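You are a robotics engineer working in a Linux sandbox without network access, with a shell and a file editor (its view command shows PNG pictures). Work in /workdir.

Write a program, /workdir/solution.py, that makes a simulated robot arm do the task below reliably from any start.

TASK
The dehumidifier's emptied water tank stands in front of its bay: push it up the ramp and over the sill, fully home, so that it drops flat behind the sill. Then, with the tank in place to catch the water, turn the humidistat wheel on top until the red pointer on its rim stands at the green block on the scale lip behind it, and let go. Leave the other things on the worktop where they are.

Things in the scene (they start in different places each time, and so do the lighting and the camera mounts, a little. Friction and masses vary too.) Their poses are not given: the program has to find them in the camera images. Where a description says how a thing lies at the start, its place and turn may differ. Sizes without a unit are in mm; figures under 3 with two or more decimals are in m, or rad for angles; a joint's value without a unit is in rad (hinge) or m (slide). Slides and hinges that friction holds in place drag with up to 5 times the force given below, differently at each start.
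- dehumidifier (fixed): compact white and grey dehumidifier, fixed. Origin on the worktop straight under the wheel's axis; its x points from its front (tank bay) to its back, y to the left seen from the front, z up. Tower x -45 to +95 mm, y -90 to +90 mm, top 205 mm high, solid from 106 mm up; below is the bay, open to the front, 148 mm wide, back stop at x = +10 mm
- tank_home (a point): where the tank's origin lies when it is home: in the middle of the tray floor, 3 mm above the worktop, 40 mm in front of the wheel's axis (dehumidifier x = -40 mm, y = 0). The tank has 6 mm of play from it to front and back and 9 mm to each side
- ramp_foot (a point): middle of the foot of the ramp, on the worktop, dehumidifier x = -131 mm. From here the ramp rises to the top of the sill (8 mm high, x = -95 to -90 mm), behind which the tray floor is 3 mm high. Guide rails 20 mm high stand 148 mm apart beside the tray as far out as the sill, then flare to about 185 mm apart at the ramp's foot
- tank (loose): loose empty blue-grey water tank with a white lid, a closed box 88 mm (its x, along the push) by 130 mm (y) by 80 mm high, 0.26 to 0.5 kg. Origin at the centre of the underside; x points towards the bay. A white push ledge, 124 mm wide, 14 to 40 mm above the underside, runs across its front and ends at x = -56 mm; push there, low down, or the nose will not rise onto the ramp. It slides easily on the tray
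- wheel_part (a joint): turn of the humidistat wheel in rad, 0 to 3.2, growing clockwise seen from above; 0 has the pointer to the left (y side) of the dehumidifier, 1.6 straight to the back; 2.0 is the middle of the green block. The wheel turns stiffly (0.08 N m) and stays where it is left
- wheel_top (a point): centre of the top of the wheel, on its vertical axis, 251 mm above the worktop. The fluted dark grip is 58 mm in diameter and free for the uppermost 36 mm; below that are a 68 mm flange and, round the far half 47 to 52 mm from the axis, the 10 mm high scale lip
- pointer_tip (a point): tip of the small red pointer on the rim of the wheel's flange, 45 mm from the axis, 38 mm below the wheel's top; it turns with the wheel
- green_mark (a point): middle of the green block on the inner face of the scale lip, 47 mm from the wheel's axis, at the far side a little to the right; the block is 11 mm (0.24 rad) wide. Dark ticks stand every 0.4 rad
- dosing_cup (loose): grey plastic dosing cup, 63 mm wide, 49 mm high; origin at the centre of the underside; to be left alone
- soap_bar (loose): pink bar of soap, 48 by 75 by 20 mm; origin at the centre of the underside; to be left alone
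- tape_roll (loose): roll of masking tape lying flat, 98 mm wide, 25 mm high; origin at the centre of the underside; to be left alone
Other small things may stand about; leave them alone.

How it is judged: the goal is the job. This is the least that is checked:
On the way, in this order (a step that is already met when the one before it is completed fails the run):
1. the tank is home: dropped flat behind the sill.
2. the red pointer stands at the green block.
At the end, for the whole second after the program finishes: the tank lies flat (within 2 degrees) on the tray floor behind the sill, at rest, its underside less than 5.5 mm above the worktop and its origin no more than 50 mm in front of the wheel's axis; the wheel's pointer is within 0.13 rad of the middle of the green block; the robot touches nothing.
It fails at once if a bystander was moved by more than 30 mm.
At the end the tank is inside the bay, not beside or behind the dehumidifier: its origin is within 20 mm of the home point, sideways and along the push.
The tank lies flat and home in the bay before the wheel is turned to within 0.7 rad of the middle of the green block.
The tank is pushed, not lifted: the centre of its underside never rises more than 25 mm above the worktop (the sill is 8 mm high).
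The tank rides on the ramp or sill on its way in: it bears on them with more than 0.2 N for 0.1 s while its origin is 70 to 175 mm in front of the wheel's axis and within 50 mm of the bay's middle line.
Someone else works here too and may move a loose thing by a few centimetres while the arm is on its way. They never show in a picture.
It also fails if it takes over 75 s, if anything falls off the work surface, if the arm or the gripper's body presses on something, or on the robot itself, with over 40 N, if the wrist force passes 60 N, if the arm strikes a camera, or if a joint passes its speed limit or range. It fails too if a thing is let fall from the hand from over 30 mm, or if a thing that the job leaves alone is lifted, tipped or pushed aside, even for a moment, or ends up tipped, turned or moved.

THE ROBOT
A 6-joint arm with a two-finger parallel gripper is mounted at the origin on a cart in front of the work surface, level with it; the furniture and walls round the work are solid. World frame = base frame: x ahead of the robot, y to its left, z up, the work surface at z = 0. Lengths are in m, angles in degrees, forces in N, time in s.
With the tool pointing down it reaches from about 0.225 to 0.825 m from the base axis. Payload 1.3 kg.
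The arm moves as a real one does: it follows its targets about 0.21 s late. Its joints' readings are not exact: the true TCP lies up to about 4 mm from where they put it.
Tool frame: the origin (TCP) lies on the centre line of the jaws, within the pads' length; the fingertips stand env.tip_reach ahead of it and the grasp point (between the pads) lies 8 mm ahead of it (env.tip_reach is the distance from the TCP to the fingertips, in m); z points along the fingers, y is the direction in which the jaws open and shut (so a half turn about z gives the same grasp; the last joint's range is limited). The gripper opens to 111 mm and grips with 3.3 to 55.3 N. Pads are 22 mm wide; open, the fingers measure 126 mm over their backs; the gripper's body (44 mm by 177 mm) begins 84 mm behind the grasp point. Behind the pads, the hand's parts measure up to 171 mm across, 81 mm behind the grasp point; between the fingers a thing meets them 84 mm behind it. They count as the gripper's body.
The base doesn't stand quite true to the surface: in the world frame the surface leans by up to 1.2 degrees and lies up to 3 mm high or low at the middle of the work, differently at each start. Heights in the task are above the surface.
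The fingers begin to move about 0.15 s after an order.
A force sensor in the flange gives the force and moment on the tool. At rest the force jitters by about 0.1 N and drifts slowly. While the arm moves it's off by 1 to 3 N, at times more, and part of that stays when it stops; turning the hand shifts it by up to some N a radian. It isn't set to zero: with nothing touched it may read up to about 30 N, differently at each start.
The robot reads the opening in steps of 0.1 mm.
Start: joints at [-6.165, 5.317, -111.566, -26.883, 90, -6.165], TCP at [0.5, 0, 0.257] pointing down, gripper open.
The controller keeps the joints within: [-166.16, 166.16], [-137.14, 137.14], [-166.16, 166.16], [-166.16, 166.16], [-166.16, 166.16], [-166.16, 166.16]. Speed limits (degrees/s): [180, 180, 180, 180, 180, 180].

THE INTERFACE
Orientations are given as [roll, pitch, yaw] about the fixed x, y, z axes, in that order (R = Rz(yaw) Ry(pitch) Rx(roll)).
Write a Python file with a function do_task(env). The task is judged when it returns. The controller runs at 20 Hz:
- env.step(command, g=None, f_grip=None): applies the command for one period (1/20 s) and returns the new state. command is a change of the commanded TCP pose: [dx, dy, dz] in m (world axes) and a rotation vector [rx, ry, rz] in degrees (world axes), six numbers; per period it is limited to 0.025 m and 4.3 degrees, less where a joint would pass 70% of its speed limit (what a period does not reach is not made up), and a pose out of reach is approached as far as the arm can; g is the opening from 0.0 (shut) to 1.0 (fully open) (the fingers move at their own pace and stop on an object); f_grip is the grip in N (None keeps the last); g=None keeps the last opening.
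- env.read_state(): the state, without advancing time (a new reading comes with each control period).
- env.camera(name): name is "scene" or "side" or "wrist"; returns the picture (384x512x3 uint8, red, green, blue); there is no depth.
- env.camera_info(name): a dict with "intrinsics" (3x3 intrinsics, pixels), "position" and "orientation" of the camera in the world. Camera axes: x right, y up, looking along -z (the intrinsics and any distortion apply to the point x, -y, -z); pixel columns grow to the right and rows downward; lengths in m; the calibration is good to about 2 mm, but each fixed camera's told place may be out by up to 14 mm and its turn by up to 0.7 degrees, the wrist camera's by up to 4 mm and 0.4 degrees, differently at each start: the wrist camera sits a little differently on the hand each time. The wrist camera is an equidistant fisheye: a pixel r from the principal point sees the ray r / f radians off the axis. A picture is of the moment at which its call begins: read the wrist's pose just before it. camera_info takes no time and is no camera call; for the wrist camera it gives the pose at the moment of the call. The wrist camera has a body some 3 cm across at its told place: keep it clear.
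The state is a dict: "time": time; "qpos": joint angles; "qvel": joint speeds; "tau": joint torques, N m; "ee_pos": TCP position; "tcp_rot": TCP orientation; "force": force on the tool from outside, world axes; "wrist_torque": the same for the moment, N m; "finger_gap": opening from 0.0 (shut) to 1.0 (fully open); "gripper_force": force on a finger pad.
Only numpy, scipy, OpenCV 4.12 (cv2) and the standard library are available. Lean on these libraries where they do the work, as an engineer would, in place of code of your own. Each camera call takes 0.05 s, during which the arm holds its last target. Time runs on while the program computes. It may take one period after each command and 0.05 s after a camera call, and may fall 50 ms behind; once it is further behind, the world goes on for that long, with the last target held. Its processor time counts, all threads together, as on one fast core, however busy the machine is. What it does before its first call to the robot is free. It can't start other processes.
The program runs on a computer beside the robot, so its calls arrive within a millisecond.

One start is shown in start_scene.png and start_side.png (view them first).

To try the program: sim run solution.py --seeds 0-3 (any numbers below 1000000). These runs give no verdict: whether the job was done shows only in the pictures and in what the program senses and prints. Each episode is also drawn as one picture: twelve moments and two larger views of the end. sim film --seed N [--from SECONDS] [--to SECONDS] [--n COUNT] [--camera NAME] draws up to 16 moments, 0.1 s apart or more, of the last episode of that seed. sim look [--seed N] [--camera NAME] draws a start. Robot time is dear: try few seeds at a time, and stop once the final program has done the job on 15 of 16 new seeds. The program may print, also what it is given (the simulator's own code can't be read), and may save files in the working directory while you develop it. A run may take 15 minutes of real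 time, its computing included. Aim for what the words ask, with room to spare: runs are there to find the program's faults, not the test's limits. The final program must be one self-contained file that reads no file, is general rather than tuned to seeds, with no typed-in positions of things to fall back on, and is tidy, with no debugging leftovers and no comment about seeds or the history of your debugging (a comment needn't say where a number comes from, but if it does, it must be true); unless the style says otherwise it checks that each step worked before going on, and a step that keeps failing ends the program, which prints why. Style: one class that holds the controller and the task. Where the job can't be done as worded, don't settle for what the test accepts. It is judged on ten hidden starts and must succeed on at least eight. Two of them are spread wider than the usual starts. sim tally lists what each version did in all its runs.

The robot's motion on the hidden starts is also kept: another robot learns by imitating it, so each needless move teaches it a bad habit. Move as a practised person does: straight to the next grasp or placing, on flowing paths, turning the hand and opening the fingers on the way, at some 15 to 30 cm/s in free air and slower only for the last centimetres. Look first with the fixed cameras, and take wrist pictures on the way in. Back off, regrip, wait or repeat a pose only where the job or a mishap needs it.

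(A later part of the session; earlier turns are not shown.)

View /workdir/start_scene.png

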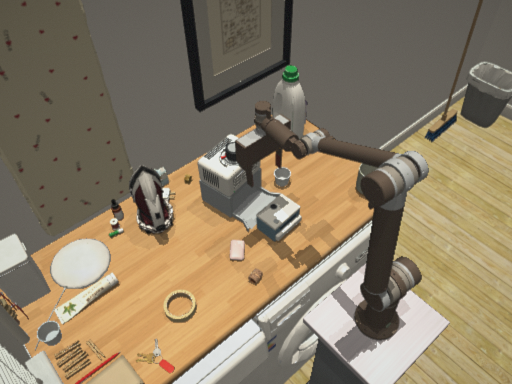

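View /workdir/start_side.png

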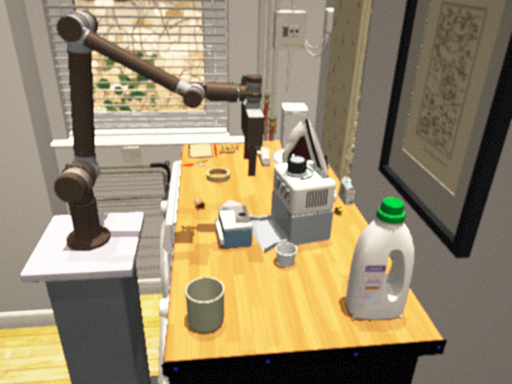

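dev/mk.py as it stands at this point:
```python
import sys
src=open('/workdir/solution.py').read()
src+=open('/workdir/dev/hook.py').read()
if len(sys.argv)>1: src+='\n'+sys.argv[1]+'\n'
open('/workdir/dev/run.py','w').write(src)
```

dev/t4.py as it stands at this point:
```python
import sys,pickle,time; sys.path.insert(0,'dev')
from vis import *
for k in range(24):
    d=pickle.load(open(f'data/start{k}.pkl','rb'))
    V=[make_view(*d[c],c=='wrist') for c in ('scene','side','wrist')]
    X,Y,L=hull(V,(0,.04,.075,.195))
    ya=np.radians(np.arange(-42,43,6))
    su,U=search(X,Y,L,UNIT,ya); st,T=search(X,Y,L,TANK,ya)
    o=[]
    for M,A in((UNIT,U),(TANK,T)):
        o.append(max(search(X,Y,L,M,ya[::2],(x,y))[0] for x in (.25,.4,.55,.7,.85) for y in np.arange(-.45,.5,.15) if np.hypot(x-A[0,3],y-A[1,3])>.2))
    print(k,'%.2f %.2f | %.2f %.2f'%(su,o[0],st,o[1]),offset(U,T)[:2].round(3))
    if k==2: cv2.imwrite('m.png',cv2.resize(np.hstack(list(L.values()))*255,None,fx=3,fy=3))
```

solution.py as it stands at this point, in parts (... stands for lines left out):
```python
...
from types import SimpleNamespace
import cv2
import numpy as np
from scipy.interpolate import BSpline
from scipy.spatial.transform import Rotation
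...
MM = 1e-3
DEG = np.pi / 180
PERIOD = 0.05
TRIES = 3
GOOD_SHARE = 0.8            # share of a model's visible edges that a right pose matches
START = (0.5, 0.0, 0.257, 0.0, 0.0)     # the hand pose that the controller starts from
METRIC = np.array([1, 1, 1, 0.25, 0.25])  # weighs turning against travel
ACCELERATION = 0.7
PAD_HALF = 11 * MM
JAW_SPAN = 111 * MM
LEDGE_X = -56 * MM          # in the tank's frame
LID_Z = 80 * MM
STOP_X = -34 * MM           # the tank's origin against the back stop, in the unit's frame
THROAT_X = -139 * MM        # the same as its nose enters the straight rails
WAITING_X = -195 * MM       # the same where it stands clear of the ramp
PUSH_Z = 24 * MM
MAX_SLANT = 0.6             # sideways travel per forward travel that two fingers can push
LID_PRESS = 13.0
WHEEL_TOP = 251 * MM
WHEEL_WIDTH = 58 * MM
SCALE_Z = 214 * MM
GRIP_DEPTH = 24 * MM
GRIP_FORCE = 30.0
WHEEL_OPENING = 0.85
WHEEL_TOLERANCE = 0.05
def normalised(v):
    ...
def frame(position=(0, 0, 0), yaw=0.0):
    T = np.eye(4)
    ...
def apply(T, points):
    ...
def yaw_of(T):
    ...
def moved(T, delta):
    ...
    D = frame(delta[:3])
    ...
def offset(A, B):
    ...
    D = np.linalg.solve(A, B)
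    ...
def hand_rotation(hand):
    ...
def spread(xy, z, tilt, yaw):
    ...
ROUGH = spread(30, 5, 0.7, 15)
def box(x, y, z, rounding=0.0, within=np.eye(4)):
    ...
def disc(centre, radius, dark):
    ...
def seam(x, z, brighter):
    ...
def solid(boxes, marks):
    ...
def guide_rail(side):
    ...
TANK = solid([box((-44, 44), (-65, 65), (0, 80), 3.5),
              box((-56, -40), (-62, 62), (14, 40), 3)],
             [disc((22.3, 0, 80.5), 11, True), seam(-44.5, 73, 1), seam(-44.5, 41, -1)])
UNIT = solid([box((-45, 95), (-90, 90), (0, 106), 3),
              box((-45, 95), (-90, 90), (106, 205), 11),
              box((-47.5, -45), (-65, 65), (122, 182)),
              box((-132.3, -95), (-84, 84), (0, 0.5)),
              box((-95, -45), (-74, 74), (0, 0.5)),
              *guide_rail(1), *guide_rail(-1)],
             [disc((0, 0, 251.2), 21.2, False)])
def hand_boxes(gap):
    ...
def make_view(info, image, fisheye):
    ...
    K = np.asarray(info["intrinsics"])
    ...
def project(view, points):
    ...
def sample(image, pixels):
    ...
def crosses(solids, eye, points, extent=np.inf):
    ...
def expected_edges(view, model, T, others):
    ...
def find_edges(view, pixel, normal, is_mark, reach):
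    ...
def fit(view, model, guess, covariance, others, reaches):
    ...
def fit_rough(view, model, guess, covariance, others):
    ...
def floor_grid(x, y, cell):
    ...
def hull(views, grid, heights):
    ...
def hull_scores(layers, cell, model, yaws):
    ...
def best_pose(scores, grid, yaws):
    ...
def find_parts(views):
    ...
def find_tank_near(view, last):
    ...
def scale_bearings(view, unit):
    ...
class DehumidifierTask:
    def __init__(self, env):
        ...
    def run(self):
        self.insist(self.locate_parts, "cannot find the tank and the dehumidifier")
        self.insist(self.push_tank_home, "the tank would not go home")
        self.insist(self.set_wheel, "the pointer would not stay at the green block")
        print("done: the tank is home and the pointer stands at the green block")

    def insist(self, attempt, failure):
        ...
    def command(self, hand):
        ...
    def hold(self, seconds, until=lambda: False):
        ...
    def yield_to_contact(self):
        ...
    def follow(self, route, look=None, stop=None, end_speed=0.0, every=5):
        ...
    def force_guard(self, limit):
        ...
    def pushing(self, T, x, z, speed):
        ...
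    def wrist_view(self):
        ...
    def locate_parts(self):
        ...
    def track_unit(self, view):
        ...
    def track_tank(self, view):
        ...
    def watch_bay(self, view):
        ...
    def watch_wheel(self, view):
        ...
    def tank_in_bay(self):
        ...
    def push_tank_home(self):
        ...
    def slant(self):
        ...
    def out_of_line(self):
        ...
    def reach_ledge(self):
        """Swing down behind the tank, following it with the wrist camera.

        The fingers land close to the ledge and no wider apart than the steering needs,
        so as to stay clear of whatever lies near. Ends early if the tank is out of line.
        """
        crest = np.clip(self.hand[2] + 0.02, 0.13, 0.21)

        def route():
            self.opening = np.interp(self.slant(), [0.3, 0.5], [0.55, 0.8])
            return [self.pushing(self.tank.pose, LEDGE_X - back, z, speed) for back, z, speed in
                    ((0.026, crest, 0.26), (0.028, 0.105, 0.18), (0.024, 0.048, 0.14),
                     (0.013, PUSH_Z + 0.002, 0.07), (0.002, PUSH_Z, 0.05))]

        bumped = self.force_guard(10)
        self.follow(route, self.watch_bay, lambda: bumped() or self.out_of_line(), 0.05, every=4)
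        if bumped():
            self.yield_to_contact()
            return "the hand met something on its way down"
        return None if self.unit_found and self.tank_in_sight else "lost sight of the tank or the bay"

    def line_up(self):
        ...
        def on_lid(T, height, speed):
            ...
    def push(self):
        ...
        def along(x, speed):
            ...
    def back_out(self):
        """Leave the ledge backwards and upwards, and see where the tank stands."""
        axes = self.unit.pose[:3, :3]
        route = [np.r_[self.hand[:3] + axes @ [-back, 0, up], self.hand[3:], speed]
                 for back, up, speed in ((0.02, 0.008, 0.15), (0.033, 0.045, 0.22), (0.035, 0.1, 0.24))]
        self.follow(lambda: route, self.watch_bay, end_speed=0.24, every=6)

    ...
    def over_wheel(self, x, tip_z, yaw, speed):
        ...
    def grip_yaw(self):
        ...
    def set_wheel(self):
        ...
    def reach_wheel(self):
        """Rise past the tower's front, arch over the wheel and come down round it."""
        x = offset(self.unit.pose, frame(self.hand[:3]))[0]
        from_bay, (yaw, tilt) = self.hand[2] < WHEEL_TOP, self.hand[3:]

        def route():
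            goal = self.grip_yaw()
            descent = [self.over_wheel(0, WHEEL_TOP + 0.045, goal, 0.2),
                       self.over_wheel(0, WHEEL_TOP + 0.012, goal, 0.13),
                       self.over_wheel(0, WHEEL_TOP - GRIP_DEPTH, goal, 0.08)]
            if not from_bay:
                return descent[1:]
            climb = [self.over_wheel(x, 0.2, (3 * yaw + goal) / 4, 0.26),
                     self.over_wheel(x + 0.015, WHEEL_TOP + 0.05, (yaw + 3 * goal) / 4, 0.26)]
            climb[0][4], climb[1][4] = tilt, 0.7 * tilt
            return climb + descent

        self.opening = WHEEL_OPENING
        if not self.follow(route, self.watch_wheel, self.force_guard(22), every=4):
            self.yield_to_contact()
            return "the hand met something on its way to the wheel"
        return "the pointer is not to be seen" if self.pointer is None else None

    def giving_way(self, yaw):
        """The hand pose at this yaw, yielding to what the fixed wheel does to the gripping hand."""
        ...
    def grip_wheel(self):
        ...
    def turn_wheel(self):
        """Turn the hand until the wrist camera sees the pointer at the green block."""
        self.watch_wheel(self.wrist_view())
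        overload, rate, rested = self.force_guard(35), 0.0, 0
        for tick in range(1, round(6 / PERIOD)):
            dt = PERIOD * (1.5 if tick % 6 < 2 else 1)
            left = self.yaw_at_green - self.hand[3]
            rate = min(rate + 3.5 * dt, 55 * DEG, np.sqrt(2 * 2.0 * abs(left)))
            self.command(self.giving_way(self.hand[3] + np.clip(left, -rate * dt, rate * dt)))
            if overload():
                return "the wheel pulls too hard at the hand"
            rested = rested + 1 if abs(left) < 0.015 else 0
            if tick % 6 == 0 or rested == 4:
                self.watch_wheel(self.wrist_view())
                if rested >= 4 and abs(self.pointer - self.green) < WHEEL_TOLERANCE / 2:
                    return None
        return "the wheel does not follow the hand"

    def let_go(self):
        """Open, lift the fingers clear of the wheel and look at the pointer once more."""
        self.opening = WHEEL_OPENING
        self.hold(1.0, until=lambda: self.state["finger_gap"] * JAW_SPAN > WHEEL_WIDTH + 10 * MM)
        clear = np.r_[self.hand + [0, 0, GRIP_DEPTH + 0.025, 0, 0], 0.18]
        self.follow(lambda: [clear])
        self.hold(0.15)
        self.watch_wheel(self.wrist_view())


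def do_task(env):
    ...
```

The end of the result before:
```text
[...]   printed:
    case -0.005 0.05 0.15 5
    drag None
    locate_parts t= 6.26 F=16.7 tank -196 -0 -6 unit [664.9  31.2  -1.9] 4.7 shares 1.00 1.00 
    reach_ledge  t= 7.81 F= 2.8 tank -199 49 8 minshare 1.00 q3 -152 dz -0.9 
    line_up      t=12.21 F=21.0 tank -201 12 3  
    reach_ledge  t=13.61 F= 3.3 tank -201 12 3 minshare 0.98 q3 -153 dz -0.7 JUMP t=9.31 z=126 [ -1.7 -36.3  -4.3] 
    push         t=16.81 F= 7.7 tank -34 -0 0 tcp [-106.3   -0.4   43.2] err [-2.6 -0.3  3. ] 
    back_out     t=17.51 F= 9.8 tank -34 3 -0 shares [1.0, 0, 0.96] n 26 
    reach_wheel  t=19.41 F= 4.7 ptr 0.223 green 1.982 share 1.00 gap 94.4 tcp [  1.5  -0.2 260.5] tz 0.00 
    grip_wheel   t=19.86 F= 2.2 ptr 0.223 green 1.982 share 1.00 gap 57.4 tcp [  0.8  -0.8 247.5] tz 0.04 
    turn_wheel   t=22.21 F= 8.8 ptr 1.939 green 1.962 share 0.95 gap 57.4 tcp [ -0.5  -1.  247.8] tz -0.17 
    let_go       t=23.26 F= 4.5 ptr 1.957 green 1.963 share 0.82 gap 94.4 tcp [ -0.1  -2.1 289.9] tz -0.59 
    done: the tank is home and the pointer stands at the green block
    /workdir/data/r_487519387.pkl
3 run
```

```bash
cd /workdir; python3 - <<'E'
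s=open('solution.py').read()
a='''        self.opening = WHEEL_OPENING
        self.hold(1.0'''
assert a in s
s=s.replace(a,'''        self.opening = WHEEL_OPENING
        self.yield_to_contact()
        self.hold(1.0''')
open('solution.py','w').write(s)
E
mv data/r_* data/old; rmdir data/case*; sed -i 's/^CASES=.*/CASES=[(0,-.052,0,9)]/' dev/dist.py; python3 dev/mk.py "$(cat dev/dist.py)"; sim run dev/run.py --seeds 0 | grep -v drawn
sed -i 's/^CASES=.*/CASES=[(-.075,0,0,3)]/' dev/dist.py; python3 dev/mk.py "$(cat dev/dist.py)"; sim run dev/run.py --seeds 20 
python3 -c "
import pickle,cv2,numpy as np
from solution import *
o=[]
for k in (2,10):
  d=pickle.load(open(f'data/start{k}.pkl','rb')); v=make_view(*d['side'],False)
  im=cv2.resize(d['side'][1][...,::-1],None,fx=4,fy=4,interpolation=cv2.INTER_CUBIC)
  for z,c in((0,(255,0,0)),(.08,(0,0,255)),(.1,(0,255,0))):
    a=np.linspace(0,6.3,30)
    for q in project(v,np.c_[.35+.043*np.cos(a),-.42+.043*np.sin(a),0*a+z]): cv2.circle(im,tuple(int(x) for x in q*4+1.5),2,c,-1)
  o.append(im[850:1500,600:1300])
cv2.imwrite('m.png',np.hstack(o))"
```

View /workdir/m.png

```text
seed 0: ran (27.47 s, 0.12 s of it while the program computed)
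  peaks (forces smoothed over 0.04 s; joint_speed as a share of its limit): {'wrist_N': 22.32, 'joint_speed': 0.42}
  printed:
    case 0 -0.052 0 9
    drag None
    locate_parts t= 5.77 F=16.2 tank -190 11 4 unit [688.5 -25.6   3.6] -12.9 shares 1.00 1.00 
    reach_ledge  t= 7.62 F= 4.0 tank -190 11 3 minshare 1.00 q3 -149 dz 0.4 
    push         t= 8.57 F=13.5 tank -155 -0 -0 tcp [-226.5    8.    36.5] err [-9.1  5.8  0.4] the tank stuck on its way in
    back_out     t= 9.27 F=15.4 tank -155 0 -0 shares [1.0] n 112 
    push_tank_home: the tank stuck on its way in
    reach_ledge  t= 9.57 F= 3.4 tank -168 -60 -25 minshare 0.92 q3 -149 dz 0.6 
    line_up      t=15.32 F=20.2 tank -191 -10 -4  
    reach_ledge  t=16.82 F= 3.4 tank -190 -10 -4 minshare 0.60 q3 -149 dz -0.8 JUMP t=11.37 z=111 [-18.3  47.8  18. ] 
    push         t=19.87 F= 9.0 tank -34 -0 -0 tcp [-103.4    0.5   42.5] err [-3.3  0.8  0.5] 
    back_out     t=20.57 F=10.6 tank -34 -2 0 shares [0.96, 0, 0.89] n 24 
    reach_wheel  t=22.47 F= 5.4 ptr 0.512 green 1.984 share 0.98 gap 94.4 tcp [  0.9   0.7 260.3] tz -0.07 
    grip_wheel   t=22.92 F= 1.4 ptr 0.512 green 1.984 share 0.98 gap 57.4 tcp [ -0.1   1.  247.3] tz -0.09 
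    turn_wheel   t=25.12 F=11.5 ptr 1.954 green 1.974 share 0.91 gap 57.4 tcp [  0.8   0.3 246.9] tz 0.28 
    let_go       t=26.17 F=11.2 ptr 1.951 green 1.971 share 0.91 gap 94.4 tcp [  0.7   2.  290.5] tz 0.08 
    done: the tank is home and the pointer stands at the green block
    /workdir/data/r_493787056.pkl
1 run
seed 20: ran (20.77 s, 0.12 s of it while the program computed)
  peaks (forces smoothed over 0.04 s; joint_speed as a share of its limit): {'wrist_N': 18.28, 'joint_speed': 0.41}
  printed:
    case -0.075 0 0 3
    drag None
    locate_parts t= 6.57 F=19.2 tank -195 -13 7 unit [632.2  21.4   2. ] 0.2 shares 0.97 1.00 
    reach_ledge  t= 8.92 F= 3.2 tank -265 -12 -7 minshare 1.00 q3 -157 dz 0.7 
    push         t=13.42 F=10.8 tank -34 -0 0 tcp [-106.5   -0.1   44.1] err [-3.5 -0.   0.7] 
    back_out     t=14.12 F=12.8 tank -34 -2 0 shares [1.0, 0, 1.0] n 26 
    reach_wheel  t=16.02 F= 5.8 ptr 0.631 green 1.981 share 0.99 gap 94.4 tcp [  0.6  -0.2 261.2] tz 0.29 
    grip_wheel   t=16.47 F= 1.9 ptr 0.631 green 1.981 share 0.99 gap 57.4 tcp [  0.3  -0.  247.3] tz 0.28 
    turn_wheel   t=18.42 F= 7.0 ptr 1.962 green 1.974 share 0.94 gap 57.4 tcp [  0.1  -0.1 247.4] tz 0.58 
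    let_go       t=19.47 F= 3.7 ptr 1.971 green 1.972 share 0.91 gap 94.4 tcp [  1.   -1.1 291.1] tz 0.34 
    done: the tank is home and the pointer stands at the green block
    /workdir/data/r_496888265.pkl
seed 20 drawn, picture: /workdir/pics/film_60_20.png
1 run
```

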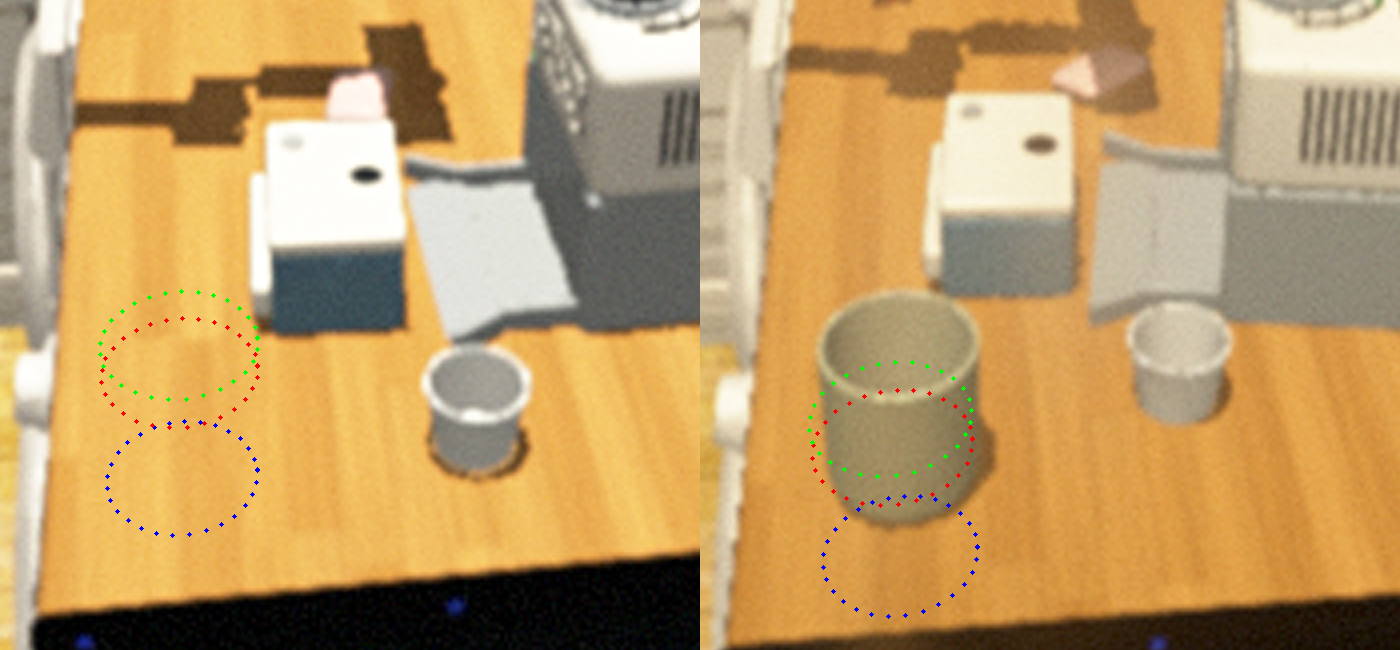

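```bash
cd /workdir; python3 - <<'E'
s=open('solution.py').read()
def rep(a,b):
    global s
    assert s.count(a)==1,a
    s=s.replace(a,b)
rep("end_speed=0.24, every=6)","end_speed=0.24)")
rep('''        self.watch_wheel(self.wrist_view())
        overload, rate''','''        overload, rate''')
rep("bumped = self.force_guard(10)","bumped = self.force_guard(12)")
rep('''        self.insist(self.set_wheel, "the pointer would not stay at the green block")
        print("done: the tank is home and the pointer stands at the green block")
''','''        short = STOP_X - self.tank_in_bay()[0]
        print(f"tank home, {'seen' if self.tank_in_sight else 'felt'} "
              f"{short / MM:.1f} mm from the back stop")
        self.insist(self.set_wheel, "the pointer would not stay at the green block")
        print(f"pointer set, {abs(self.pointer - self.green):.3f} rad from the green block's middle")
''')
open('solution.py','w').write(s)
E
cat > dev/ptr.py <<'E'
import pickle,numpy as np,glob,sys; sys.path.insert(0,'.')
from solution import *
for f in sorted(glob.glob('data/old/r_*.pkl')+glob.glob('data/r_*.pkl')):
  L,PIC,U,T=pickle.load(open(f,'rb')); cur=[0]
  class E:
    read_state=lambda s:cur[0][2]; camera_info=lambda s,n:cur[0][3]; camera=lambda s,n:cur[0][4]
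  cur[0]=PIC[0]; t=DehumidifierTask(E()); t.unit=SimpleNamespace(pose=U,covariance=spread(4,3,.5,1)); t.unit_found=True; t.tank=SimpleNamespace(pose=T)
  o=[]
  for p in PIC:
    if p[0] in('reach_wheel','turn_wheel','let_go'):
      cur[0]=p; t.pointer=None; t.watch_wheel(t.wrist_view()); o.append('  - ' if t.pointer is None else '%.2f'%(np.pi/2-t.pointer))
  if o: print(' '.join(o))
E
python3 dev/ptr.py; sed -n '/^class /,$p' solution.py; awk 'length>100' solution.py | wc -l
```

```text
  -    -  0.61 0.65 0.66 0.66 0.66 0.66 0.66 0.66 0.71 1.00 1.33 1.68 1.94 1.97 1.98
  -    -  0.49 0.51 0.51 0.51 0.51 0.51 0.51 0.52 0.53 0.58 0.86 1.19 1.52 1.84 1.94 1.95 1.95
  -    -  0.47 0.50 0.51 0.51 0.51 0.51 0.52 0.52 0.52 0.52 0.57 0.85 1.18 1.52 1.84 1.96 1.97
  -  0.16 0.26 0.29 0.30 0.30 0.30 0.30 0.30 0.30 0.30 0.36 0.64 0.96 1.29 1.64 1.91 1.96 1.97
  -    -  0.80 0.82 0.84 0.84 0.85 0.86 0.92 1.21 1.54 1.86 1.97 1.98
  -    -  0.34 0.36 0.39 0.40 0.40 0.40 0.45 0.73 1.06 1.39 1.73 1.94 1.97
  -    -  0.68 0.70 0.72 0.73 0.74 0.74 0.79 1.07 1.40 1.74 1.96 1.99
  -    -  0.44 0.46 0.48 0.49 0.49 0.49 0.55 0.83 1.16 1.50 1.82 1.95 1.96 1.97
  -    -  0.19 0.20 0.23 0.24 0.24 0.24 0.30 0.58 0.91 1.25 1.58 1.88 1.95 1.95
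  -    -  0.67 0.70 0.71 0.72 0.73 0.73 0.78 1.06 1.38 1.72 1.94 1.97 1.97
  -    -  0.67 0.70 0.71 0.72 0.72 0.72 0.78 1.06 1.38 1.72 1.94 1.97 1.96
  -    -  0.17 0.19 0.21 0.22 0.22 0.23 0.28 0.56 0.89 1.23 1.57 1.87 1.94 1.96
  -    -  0.22 0.24 0.26 0.27 0.27 0.28 0.35 0.63 0.95 1.29 1.63 1.90 1.95 1.96
  -    -  0.47 0.48 0.50 0.51 0.51 0.51 0.56 0.84 1.17 1.50 1.82 1.94 1.95 1.95
  -    -  0.58 0.60 0.62 0.63 0.63 0.63 0.68 0.97 1.30 1.64 1.92 1.96 1.97
class DehumidifierTask:
    def __init__(self, env):
        self.env = env
        self.state = env.read_state()
        self.hand = np.array(START)     # the commanded pose
        self.speed = 0.0
        self.opening = 1.0
        self.free_force = None          # the force reading just before the wheel is gripped
        self.unit = self.tank = None    # fits: pose and covariance
        self.tank_in_sight = False
        self.unit_found = False         # its outline has matched in a wrist picture
        self.pointer = None             # bearing in the unit's frame
        self.green = np.pi / 2 - 2.0
        self.yaw_at_green = None        # hand yaw that brings the pointer to the green block

    def run(self):
        self.insist(self.locate_parts, "cannot find the tank and the dehumidifier")
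        self.insist(self.push_tank_home, "the tank would not go home")
        short = STOP_X - self.tank_in_bay()[0]
        print(f"tank home, {'seen' if self.tank_in_sight else 'felt'} "
              f"{short / MM:.1f} mm from the back stop")
        self.insist(self.set_wheel, "the pointer would not stay at the green block")
        print(f"pointer set, {abs(self.pointer - self.green):.3f} rad from the green block's middle")

    def insist(self, attempt, failure):
        """Repeat an attempt, which returns what went wrong or None, a few times at most."""
        for _ in range(TRIES):
            trouble = attempt()
            if trouble is None:
                return
            print(f"{attempt.__name__}: {trouble}")
        self.hold(0.3)
        raise RuntimeError(failure)

    # ---- motion

    def command(self, hand):
        """Command a pose, or as much of the way to it as one period allows."""
        change = hand - self.hand
        excess = max(np.linalg.norm(change[:3]) / 0.024, np.linalg.norm(change[3:]) / (4.2 * DEG), 1)
        hand = self.hand + change / excess
        turn = hand_rotation(hand) * hand_rotation(self.hand).inv()
        self.state = self.env.step(np.r_[hand[:3] - self.hand[:3], turn.as_rotvec(degrees=True)],
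                                   self.opening, GRIP_FORCE)
        self.hand = hand

    def hold(self, seconds, until=lambda: False):
        self.speed = 0.0
        for _ in range(round(seconds / PERIOD)):
            if until():
                return
            self.command(self.hand)

    def yield_to_contact(self):
        """Pull the target back to where the hand really is."""
        self.speed = 0.0
        self.command(np.r_[self.state["ee_pos"], self.hand[3:]])

    def follow(self, route, look=None, stop=None, end_speed=0.0, every=5):
        """Run from the commanded pose along the spline of route(); False if stop() ended it.

        route() gives control points, each a hand pose and a speed limit, and is asked again
        after each look(), which gets a wrist picture every few periods. The hand slows while
        its goal shifts. The period for which a picture holds the target is made up in the
        steps before and after it.
        """
        wanted = np.array(route())
        first = np.r_[self.hand, wanted[0, 5]]
        points = np.vstack([first, wanted])
        degree = min(3, len(wanted))
        knots = np.r_[[0] * degree, np.linspace(0, 1, len(points) - degree + 1), [1] * degree]
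        grid = np.linspace(0, 1, 150)
        spline = BSpline(knots, np.eye(len(points)), degree)
        basis, u, tick = spline(grid), 0.0, 0
        while u < 1 or np.linalg.norm((wanted[-1] - points[-1])[:5] * METRIC) > 2 * MM:
            points[1:] += np.clip(0.35 * (wanted - points[1:]), -0.007 / np.r_[METRIC, 1],
                                  0.007 / np.r_[METRIC, 1])
            curve = basis @ points
            legs = np.linalg.norm(np.diff(curve[:, :5], axis=0) * METRIC, axis=1) + 1e-9
            arc = np.r_[0, np.cumsum(legs)]
            tick += 1
            dt = PERIOD * (1.5 if look and tick > 1 and tick % every < 2 else 1)
            here = np.interp(u, grid, arc)
            limits = np.r_[curve[:-1, 5], end_speed]
            room = np.maximum(arc - here - self.speed * dt / 2, 0)
            allowed = np.sqrt(limits ** 2 + 2 * ACCELERATION * room)[grid >= u].min()
            shifting = np.linalg.norm(wanted[-1, :3] - points[-1, :3])
            allowed *= np.interp(shifting, [0.008, 0.02], [1, 0.2])
            self.speed = min(self.speed + ACCELERATION * dt, max(allowed, 0.015))
            u = np.interp(here + self.speed * dt, arc, grid)
            self.command((spline(u) @ points)[:5])
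            if stop and stop():
                return False
            if look and tick % every == 0:
                look(self.wrist_view())
                wanted = np.array(route())
        return True

    def force_guard(self, limit):
        """A stop condition: the force has changed by more than the limit since now."""
        rest = self.state["force"].copy()
        return lambda: np.linalg.norm(self.state["force"] - rest) > limit

    def pushing(self, T, x, z, speed):
        """Control point that has the fingertips' front corners at (x, 0, z) in the frame T.

        The hand leans back to keep the camera off the tower, but stands upright near
        the base, where leaning would fold the elbow to its limit.
        """
        tip, yaw = apply(T, [x, 0, z]), yaw_of(T)
        tilt = np.interp(np.hypot(*tip[:2]), [0.29, 0.335, 0.46], [-7, 0, 20]) * DEG
        corner = hand_rotation([0, 0, 0, yaw, tilt]).apply([PAD_HALF, 0, self.env.tip_reach])
        return np.r_[tip - corner, yaw, tilt, speed]

    # ---- seeing

    def wrist_view(self):
        state = self.env.read_state()
        view = make_view(self.env.camera_info("wrist"), self.env.camera("wrist"), True)
        tool = frame(state["ee_pos"])
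        tool[:3, :3] = Rotation.from_euler("xyz", state["tcp_rot"], degrees=True).as_matrix()
        view.blockers = [(hand_boxes(state["finger_gap"]), tool)]
        view.hand_yaw = yaw_of(tool)
        return view

    def locate_parts(self):
        fixed = [make_view(self.env.camera_info(name), self.env.camera(name), False)
                 for name in ("scene", "side")]
        view = self.wrist_view()
        unit, tank, score = find_parts([*fixed, view])
        if score < 0.6:
            return "nothing in the pictures has their shapes"
        self.unit = SimpleNamespace(pose=unit, covariance=ROUGH)
        self.tank = SimpleNamespace(pose=tank, covariance=ROUGH)
        self.watch_bay(view)
        return None

    def track_unit(self, view):
        others = [(TANK.boxes, self.tank.pose)]
        if self.unit_found:
            result = fit(view, UNIT, self.unit.pose, self.unit.covariance + spread(1, 0.5, 0.05, 0.1),
                         others, (7, 3))
        else:
            result = fit_rough(view, UNIT, self.unit.pose, ROUGH, others)
        if result.share > 0.55 and (self.unit_found or result.matched >= 35):
            self.unit, self.unit_found = result, True

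    def track_tank(self, view):
        """Refit the tank, searching round its last place if someone has moved it."""
        others = [(UNIT.boxes, self.unit.pose)]
        loose = self.tank.covariance + spread(20, 0.3, 0.02, 10)
        result = fit(view, TANK, self.tank.pose, loose, others, (12, 6, 3))
        if result.share < GOOD_SHARE:
            afresh = fit_rough(view, TANK, find_tank_near(view, self.tank.pose), loose, others)
            if afresh.matched > max(result.matched, 25) and afresh.share > result.share:
                result = afresh
        self.tank_in_sight = result.share > 0.6
        if self.tank_in_sight:
            self.tank = result

    def watch_bay(self, view):
        self.track_tank(view)
        self.track_unit(view)

    def watch_wheel(self, view):
        self.track_unit(view)
        camera = offset(self.unit.pose, frame(view.eye))
        if camera[2] < WHEEL_TOP + 0.07:
            return
        pointer, green = scale_bearings(view, self.unit.pose)
        if green is not None and camera[0] > 0 and abs(green - self.green) < 0.15:
            self.green = green
        if pointer is not None:
            self.pointer = pointer
            self.yaw_at_green = view.hand_yaw + self.green - pointer

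    def tank_in_bay(self):
        """The tank's x, y and yaw in the unit's frame."""
        return offset(self.unit.pose, self.tank.pose)[[0, 1, 5]]

    # ---- the tank

    def push_tank_home(self):
        trouble = self.reach_ledge()
        if trouble is None and self.out_of_line():
            trouble = self.line_up() or self.reach_ledge()
        if trouble is None and self.out_of_line():
            trouble = "the tank is out of line with the bay"
        trouble = trouble or self.push()
        self.back_out()
        x, y, _ = self.tank_in_bay()
        if trouble is None and (x < STOP_X - 10 * MM or abs(y) > 15 * MM):
            trouble = f"the tank stands at x {x / MM:.0f} mm, y {y / MM:.0f} mm"
        return trouble

    def slant(self):
        """Sideways per forward travel that has the tank centred as it enters the straight rails."""
        x, y, _ = self.tank_in_bay()
        return abs(y) / max(THROAT_X - x, 0.03)

    def out_of_line(self):
        """Whether a slanting push could not steer the tank's nose in between the flared rails."""
        x, y, yaw = self.tank_in_bay()
        if x > THROAT_X - 10 * MM or not (self.unit_found and self.tank_in_sight):
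            return False
        nose = apply(frame((x, y, 0), yaw), np.array([[44, 65, 0], [44, -65, 0]]) * MM)
        mouth = 89 * MM + self.slant() * np.maximum(-131 * MM - nose[:, 0], 0)
        return self.slant() > MAX_SLANT or abs(yaw) > 22 * DEG or (np.abs(nose[:, 1]) > mouth).any()

    def reach_ledge(self):
        """Swing down behind the tank, following it with the wrist camera.

        The fingers land close to the ledge and no wider apart than the steering needs,
        so as to stay clear of whatever lies near. Ends early if the tank is out of line.
        """
        crest = np.clip(self.hand[2] + 0.02, 0.13, 0.21)

        def route():
            self.opening = np.interp(self.slant(), [0.3, 0.5], [0.55, 0.8])
            return [self.pushing(self.tank.pose, LEDGE_X - back, z, speed) for back, z, speed in
                    ((0.026, crest, 0.26), (0.028, 0.105, 0.18), (0.024, 0.048, 0.14),
                     (0.013, PUSH_Z + 0.002, 0.07), (0.002, PUSH_Z, 0.05))]

        bumped = self.force_guard(12)
        self.follow(route, self.watch_bay, lambda: bumped() or self.out_of_line(), 0.05, every=4)
        if bumped():
            self.yield_to_contact()
            return "the hand met something on its way down"
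        return None if self.unit_found and self.tank_in_sight else "lost sight of the tank or the bay"

    def line_up(self):
        """Press the fingertips on the lid and slide the tank to the bay's middle line."""
        def on_lid(T, height, speed):
            return np.r_[apply(T, [0, 0, LID_Z + height + self.env.tip_reach]), yaw_of(T), 0, speed]

        clear = np.r_[self.hand, 0.18]
        clear[2] = max(clear[2], LID_Z + 0.07)
        self.opening, self.speed = 0.35, 0.0
        if not self.follow(lambda: [clear, clear, on_lid(self.tank.pose, 0.05, 0.18),
                                    on_lid(self.tank.pose, 0.008, 0.06)],
                           self.watch_bay, self.force_guard(10), 0.025):
            self.yield_to_contact()
            return "the hand met something on its way to the lid"
        rest = self.state["force"][2]
        if self.follow(lambda: [on_lid(self.tank.pose, -0.012, 0.025)],
                       stop=lambda: self.state["force"][2] - rest > 3):
            return "the fingers did not feel the lid"
        start, overload = self.hand.copy(), self.force_guard(30)
        goal = self.unit.pose @ frame((min(self.tank_in_bay()[0], WAITING_X), 0, 0))
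        slide = on_lid(goal, 0, 0)[:5] - on_lid(self.tank.pose, 0, 0)[:5]
        steps = 8 + int(np.linalg.norm(slide * METRIC) / 0.05 / PERIOD)
        for share in np.r_[[0] * 4, (1 - np.cos(np.linspace(0, np.pi, steps))) / 2, [1] * 4]:
            hand = start + share * slide
            hand[2] = self.hand[2] + 0.08 * MM * (self.state["force"][2] - rest - LID_PRESS)
            self.command(hand)
            if overload():
                break
        self.tank.pose = goal
        lifted = np.r_[self.hand + [0, 0, 0.03, 0, 0], 0.12]
        self.speed = 0.0
        self.follow(lambda: [lifted], end_speed=0.1)
        self.watch_bay(self.wrist_view())
        return None

    def push(self):
        """Steer the tank onto the bay's middle line and push until it meets the back stop."""
        x0, y0, yaw0 = self.tank_in_bay()
        rise = offset(self.unit.pose, self.tank.pose)[2] if x0 < THROAT_X else 0

        def along(x, speed):
            left = np.clip((THROAT_X - x) / max(THROAT_X - x0, 0.03), 0, 1)
            lift = np.interp(x, [-0.15, -0.1, -0.055], [rise, 0, 5 * MM])
            T = self.unit.pose @ frame((x, y0 * left, 0), yaw0 * left)
            return self.pushing(T, LEDGE_X, PUSH_Z + lift, speed)

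        near = max(STOP_X - 10 * MM, x0)
        run_in = [along(x, np.interp(x, [THROAT_X, THROAT_X + 0.03], [0.06, 0.09]))
                  for x in np.linspace(x0, near, 12)[1:]]
        stuck = not self.follow(lambda: run_in, stop=self.force_guard(12), end_speed=0.025)
        inward, rest = self.unit.pose[:3, 0], self.state["force"].copy()
        if not stuck:
            self.follow(lambda: [along(STOP_X + 14 * MM, 0.022)],
                        stop=lambda: (rest - self.state["force"]) @ inward > 4)
        self.yield_to_contact()
        x = STOP_X + (self.hand[:3] - along(STOP_X, 0)[:3]) @ inward
        self.tank.pose = self.unit.pose @ frame((min(x, STOP_X), 0, 3 * MM * (x > THROAT_X)))
        return "the tank stuck on its way in" if stuck else None

    def back_out(self):
        """Leave the ledge backwards and upwards, and see where the tank stands."""
        axes = self.unit.pose[:3, :3]
        route = [np.r_[self.hand[:3] + axes @ [-back, 0, up], self.hand[3:], speed]
                 for back, up, speed in ((0.02, 0.008, 0.15), (0.033, 0.045, 0.22), (0.035, 0.1, 0.24))]
        self.follow(lambda: route, self.watch_bay, end_speed=0.24)

    # ---- the wheel

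    def over_wheel(self, x, tip_z, yaw, speed):
        return np.r_[apply(self.unit.pose, [x, 0, tip_z + self.env.tip_reach]), yaw, 0, speed]

    def grip_yaw(self):
        """Hand yaw wound up for a clockwise turn, unless that would hide the pointer."""
        facing = 35 * DEG
        if self.pointer is not None:
            facing = np.clip(facing, self.pointer - 55 * DEG, self.pointer + 20 * DEG)
        return yaw_of(self.unit.pose) + facing

    def set_wheel(self):
        trouble = self.reach_wheel() or self.grip_wheel() or self.turn_wheel()
        self.let_go()
        if trouble is None and abs(self.pointer - self.green) > WHEEL_TOLERANCE:
            trouble = f"the pointer is {self.pointer - self.green:.2f} rad off"
        return trouble

    def reach_wheel(self):
        """Rise past the tower's front, arch over the wheel and come down round it."""
        x = offset(self.unit.pose, frame(self.hand[:3]))[0]
        from_bay, (yaw, tilt) = self.hand[2] < WHEEL_TOP, self.hand[3:]

        def route():
            goal = self.grip_yaw()
            descent = [self.over_wheel(0, WHEEL_TOP + 0.045, goal, 0.2),
                       self.over_wheel(0, WHEEL_TOP + 0.012, goal, 0.13),
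                       self.over_wheel(0, WHEEL_TOP - GRIP_DEPTH, goal, 0.08)]
            if not from_bay:
                return descent[1:]
            climb = [self.over_wheel(x, 0.2, (3 * yaw + goal) / 4, 0.26),
                     self.over_wheel(x + 0.015, WHEEL_TOP + 0.05, (yaw + 3 * goal) / 4, 0.26)]
            climb[0][4], climb[1][4] = tilt, 0.7 * tilt
            return climb + descent

        self.opening = WHEEL_OPENING
        if not self.follow(route, self.watch_wheel, self.force_guard(22), every=4):
            self.yield_to_contact()
            return "the hand met something on its way to the wheel"
        return "the pointer is not to be seen" if self.pointer is None else None

    def giving_way(self, yaw):
        """The hand pose at this yaw, yielding to what the fixed wheel does to the gripping hand."""
        force = self.state["force"] - self.free_force
        return np.r_[self.hand[:3] + 0.04 * MM * (force - np.clip(force, -3, 3)), yaw, 0]

    def grip_wheel(self):
        self.free_force = self.state["force"].copy()
        self.opening = 0.0
        for _ in range(round(1.5 / PERIOD)):
            self.command(self.hand)
            if self.state["gripper_force"] > 0.6 * GRIP_FORCE:
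                break
        gap = self.state["finger_gap"] * JAW_SPAN
        return f"the fingers closed to {gap / MM:.0f} mm" if abs(gap - WHEEL_WIDTH) > 6 * MM else None

    def turn_wheel(self):
        """Turn the hand until the wrist camera sees the pointer at the green block."""
        overload, rate, rested = self.force_guard(35), 0.0, 0
        for tick in range(1, round(6 / PERIOD)):
            dt = PERIOD * (1.5 if tick % 6 < 2 else 1)
            left = self.yaw_at_green - self.hand[3]
            rate = min(rate + 3.5 * dt, 55 * DEG, np.sqrt(2 * 2.0 * abs(left)))
            self.command(self.giving_way(self.hand[3] + np.clip(left, -rate * dt, rate * dt)))
            if overload():
                return "the wheel pulls too hard at the hand"
            rested = rested + 1 if abs(left) < 0.015 else 0
            if tick % 6 == 0 or rested == 4:
                self.watch_wheel(self.wrist_view())
                if rested >= 4 and abs(self.pointer - self.green) < WHEEL_TOLERANCE / 2:
                    return None
        return "the wheel does not follow the hand"

    def let_go(self):
        """Open, lift the fingers clear of the wheel and look at the pointer once more."""
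        self.opening = WHEEL_OPENING
        self.yield_to_contact()
        self.hold(1.0, until=lambda: self.state["finger_gap"] * JAW_SPAN > WHEEL_WIDTH + 10 * MM)
        clear = np.r_[self.hand + [0, 0, GRIP_DEPTH + 0.025, 0, 0], 0.18]
        self.follow(lambda: [clear])
        self.hold(0.15)
        self.watch_wheel(self.wrist_view())


def do_task(env):
    try:
        DehumidifierTask(env).run()
    except RuntimeError as error:
        print(f"stopped: {error}")
8
```

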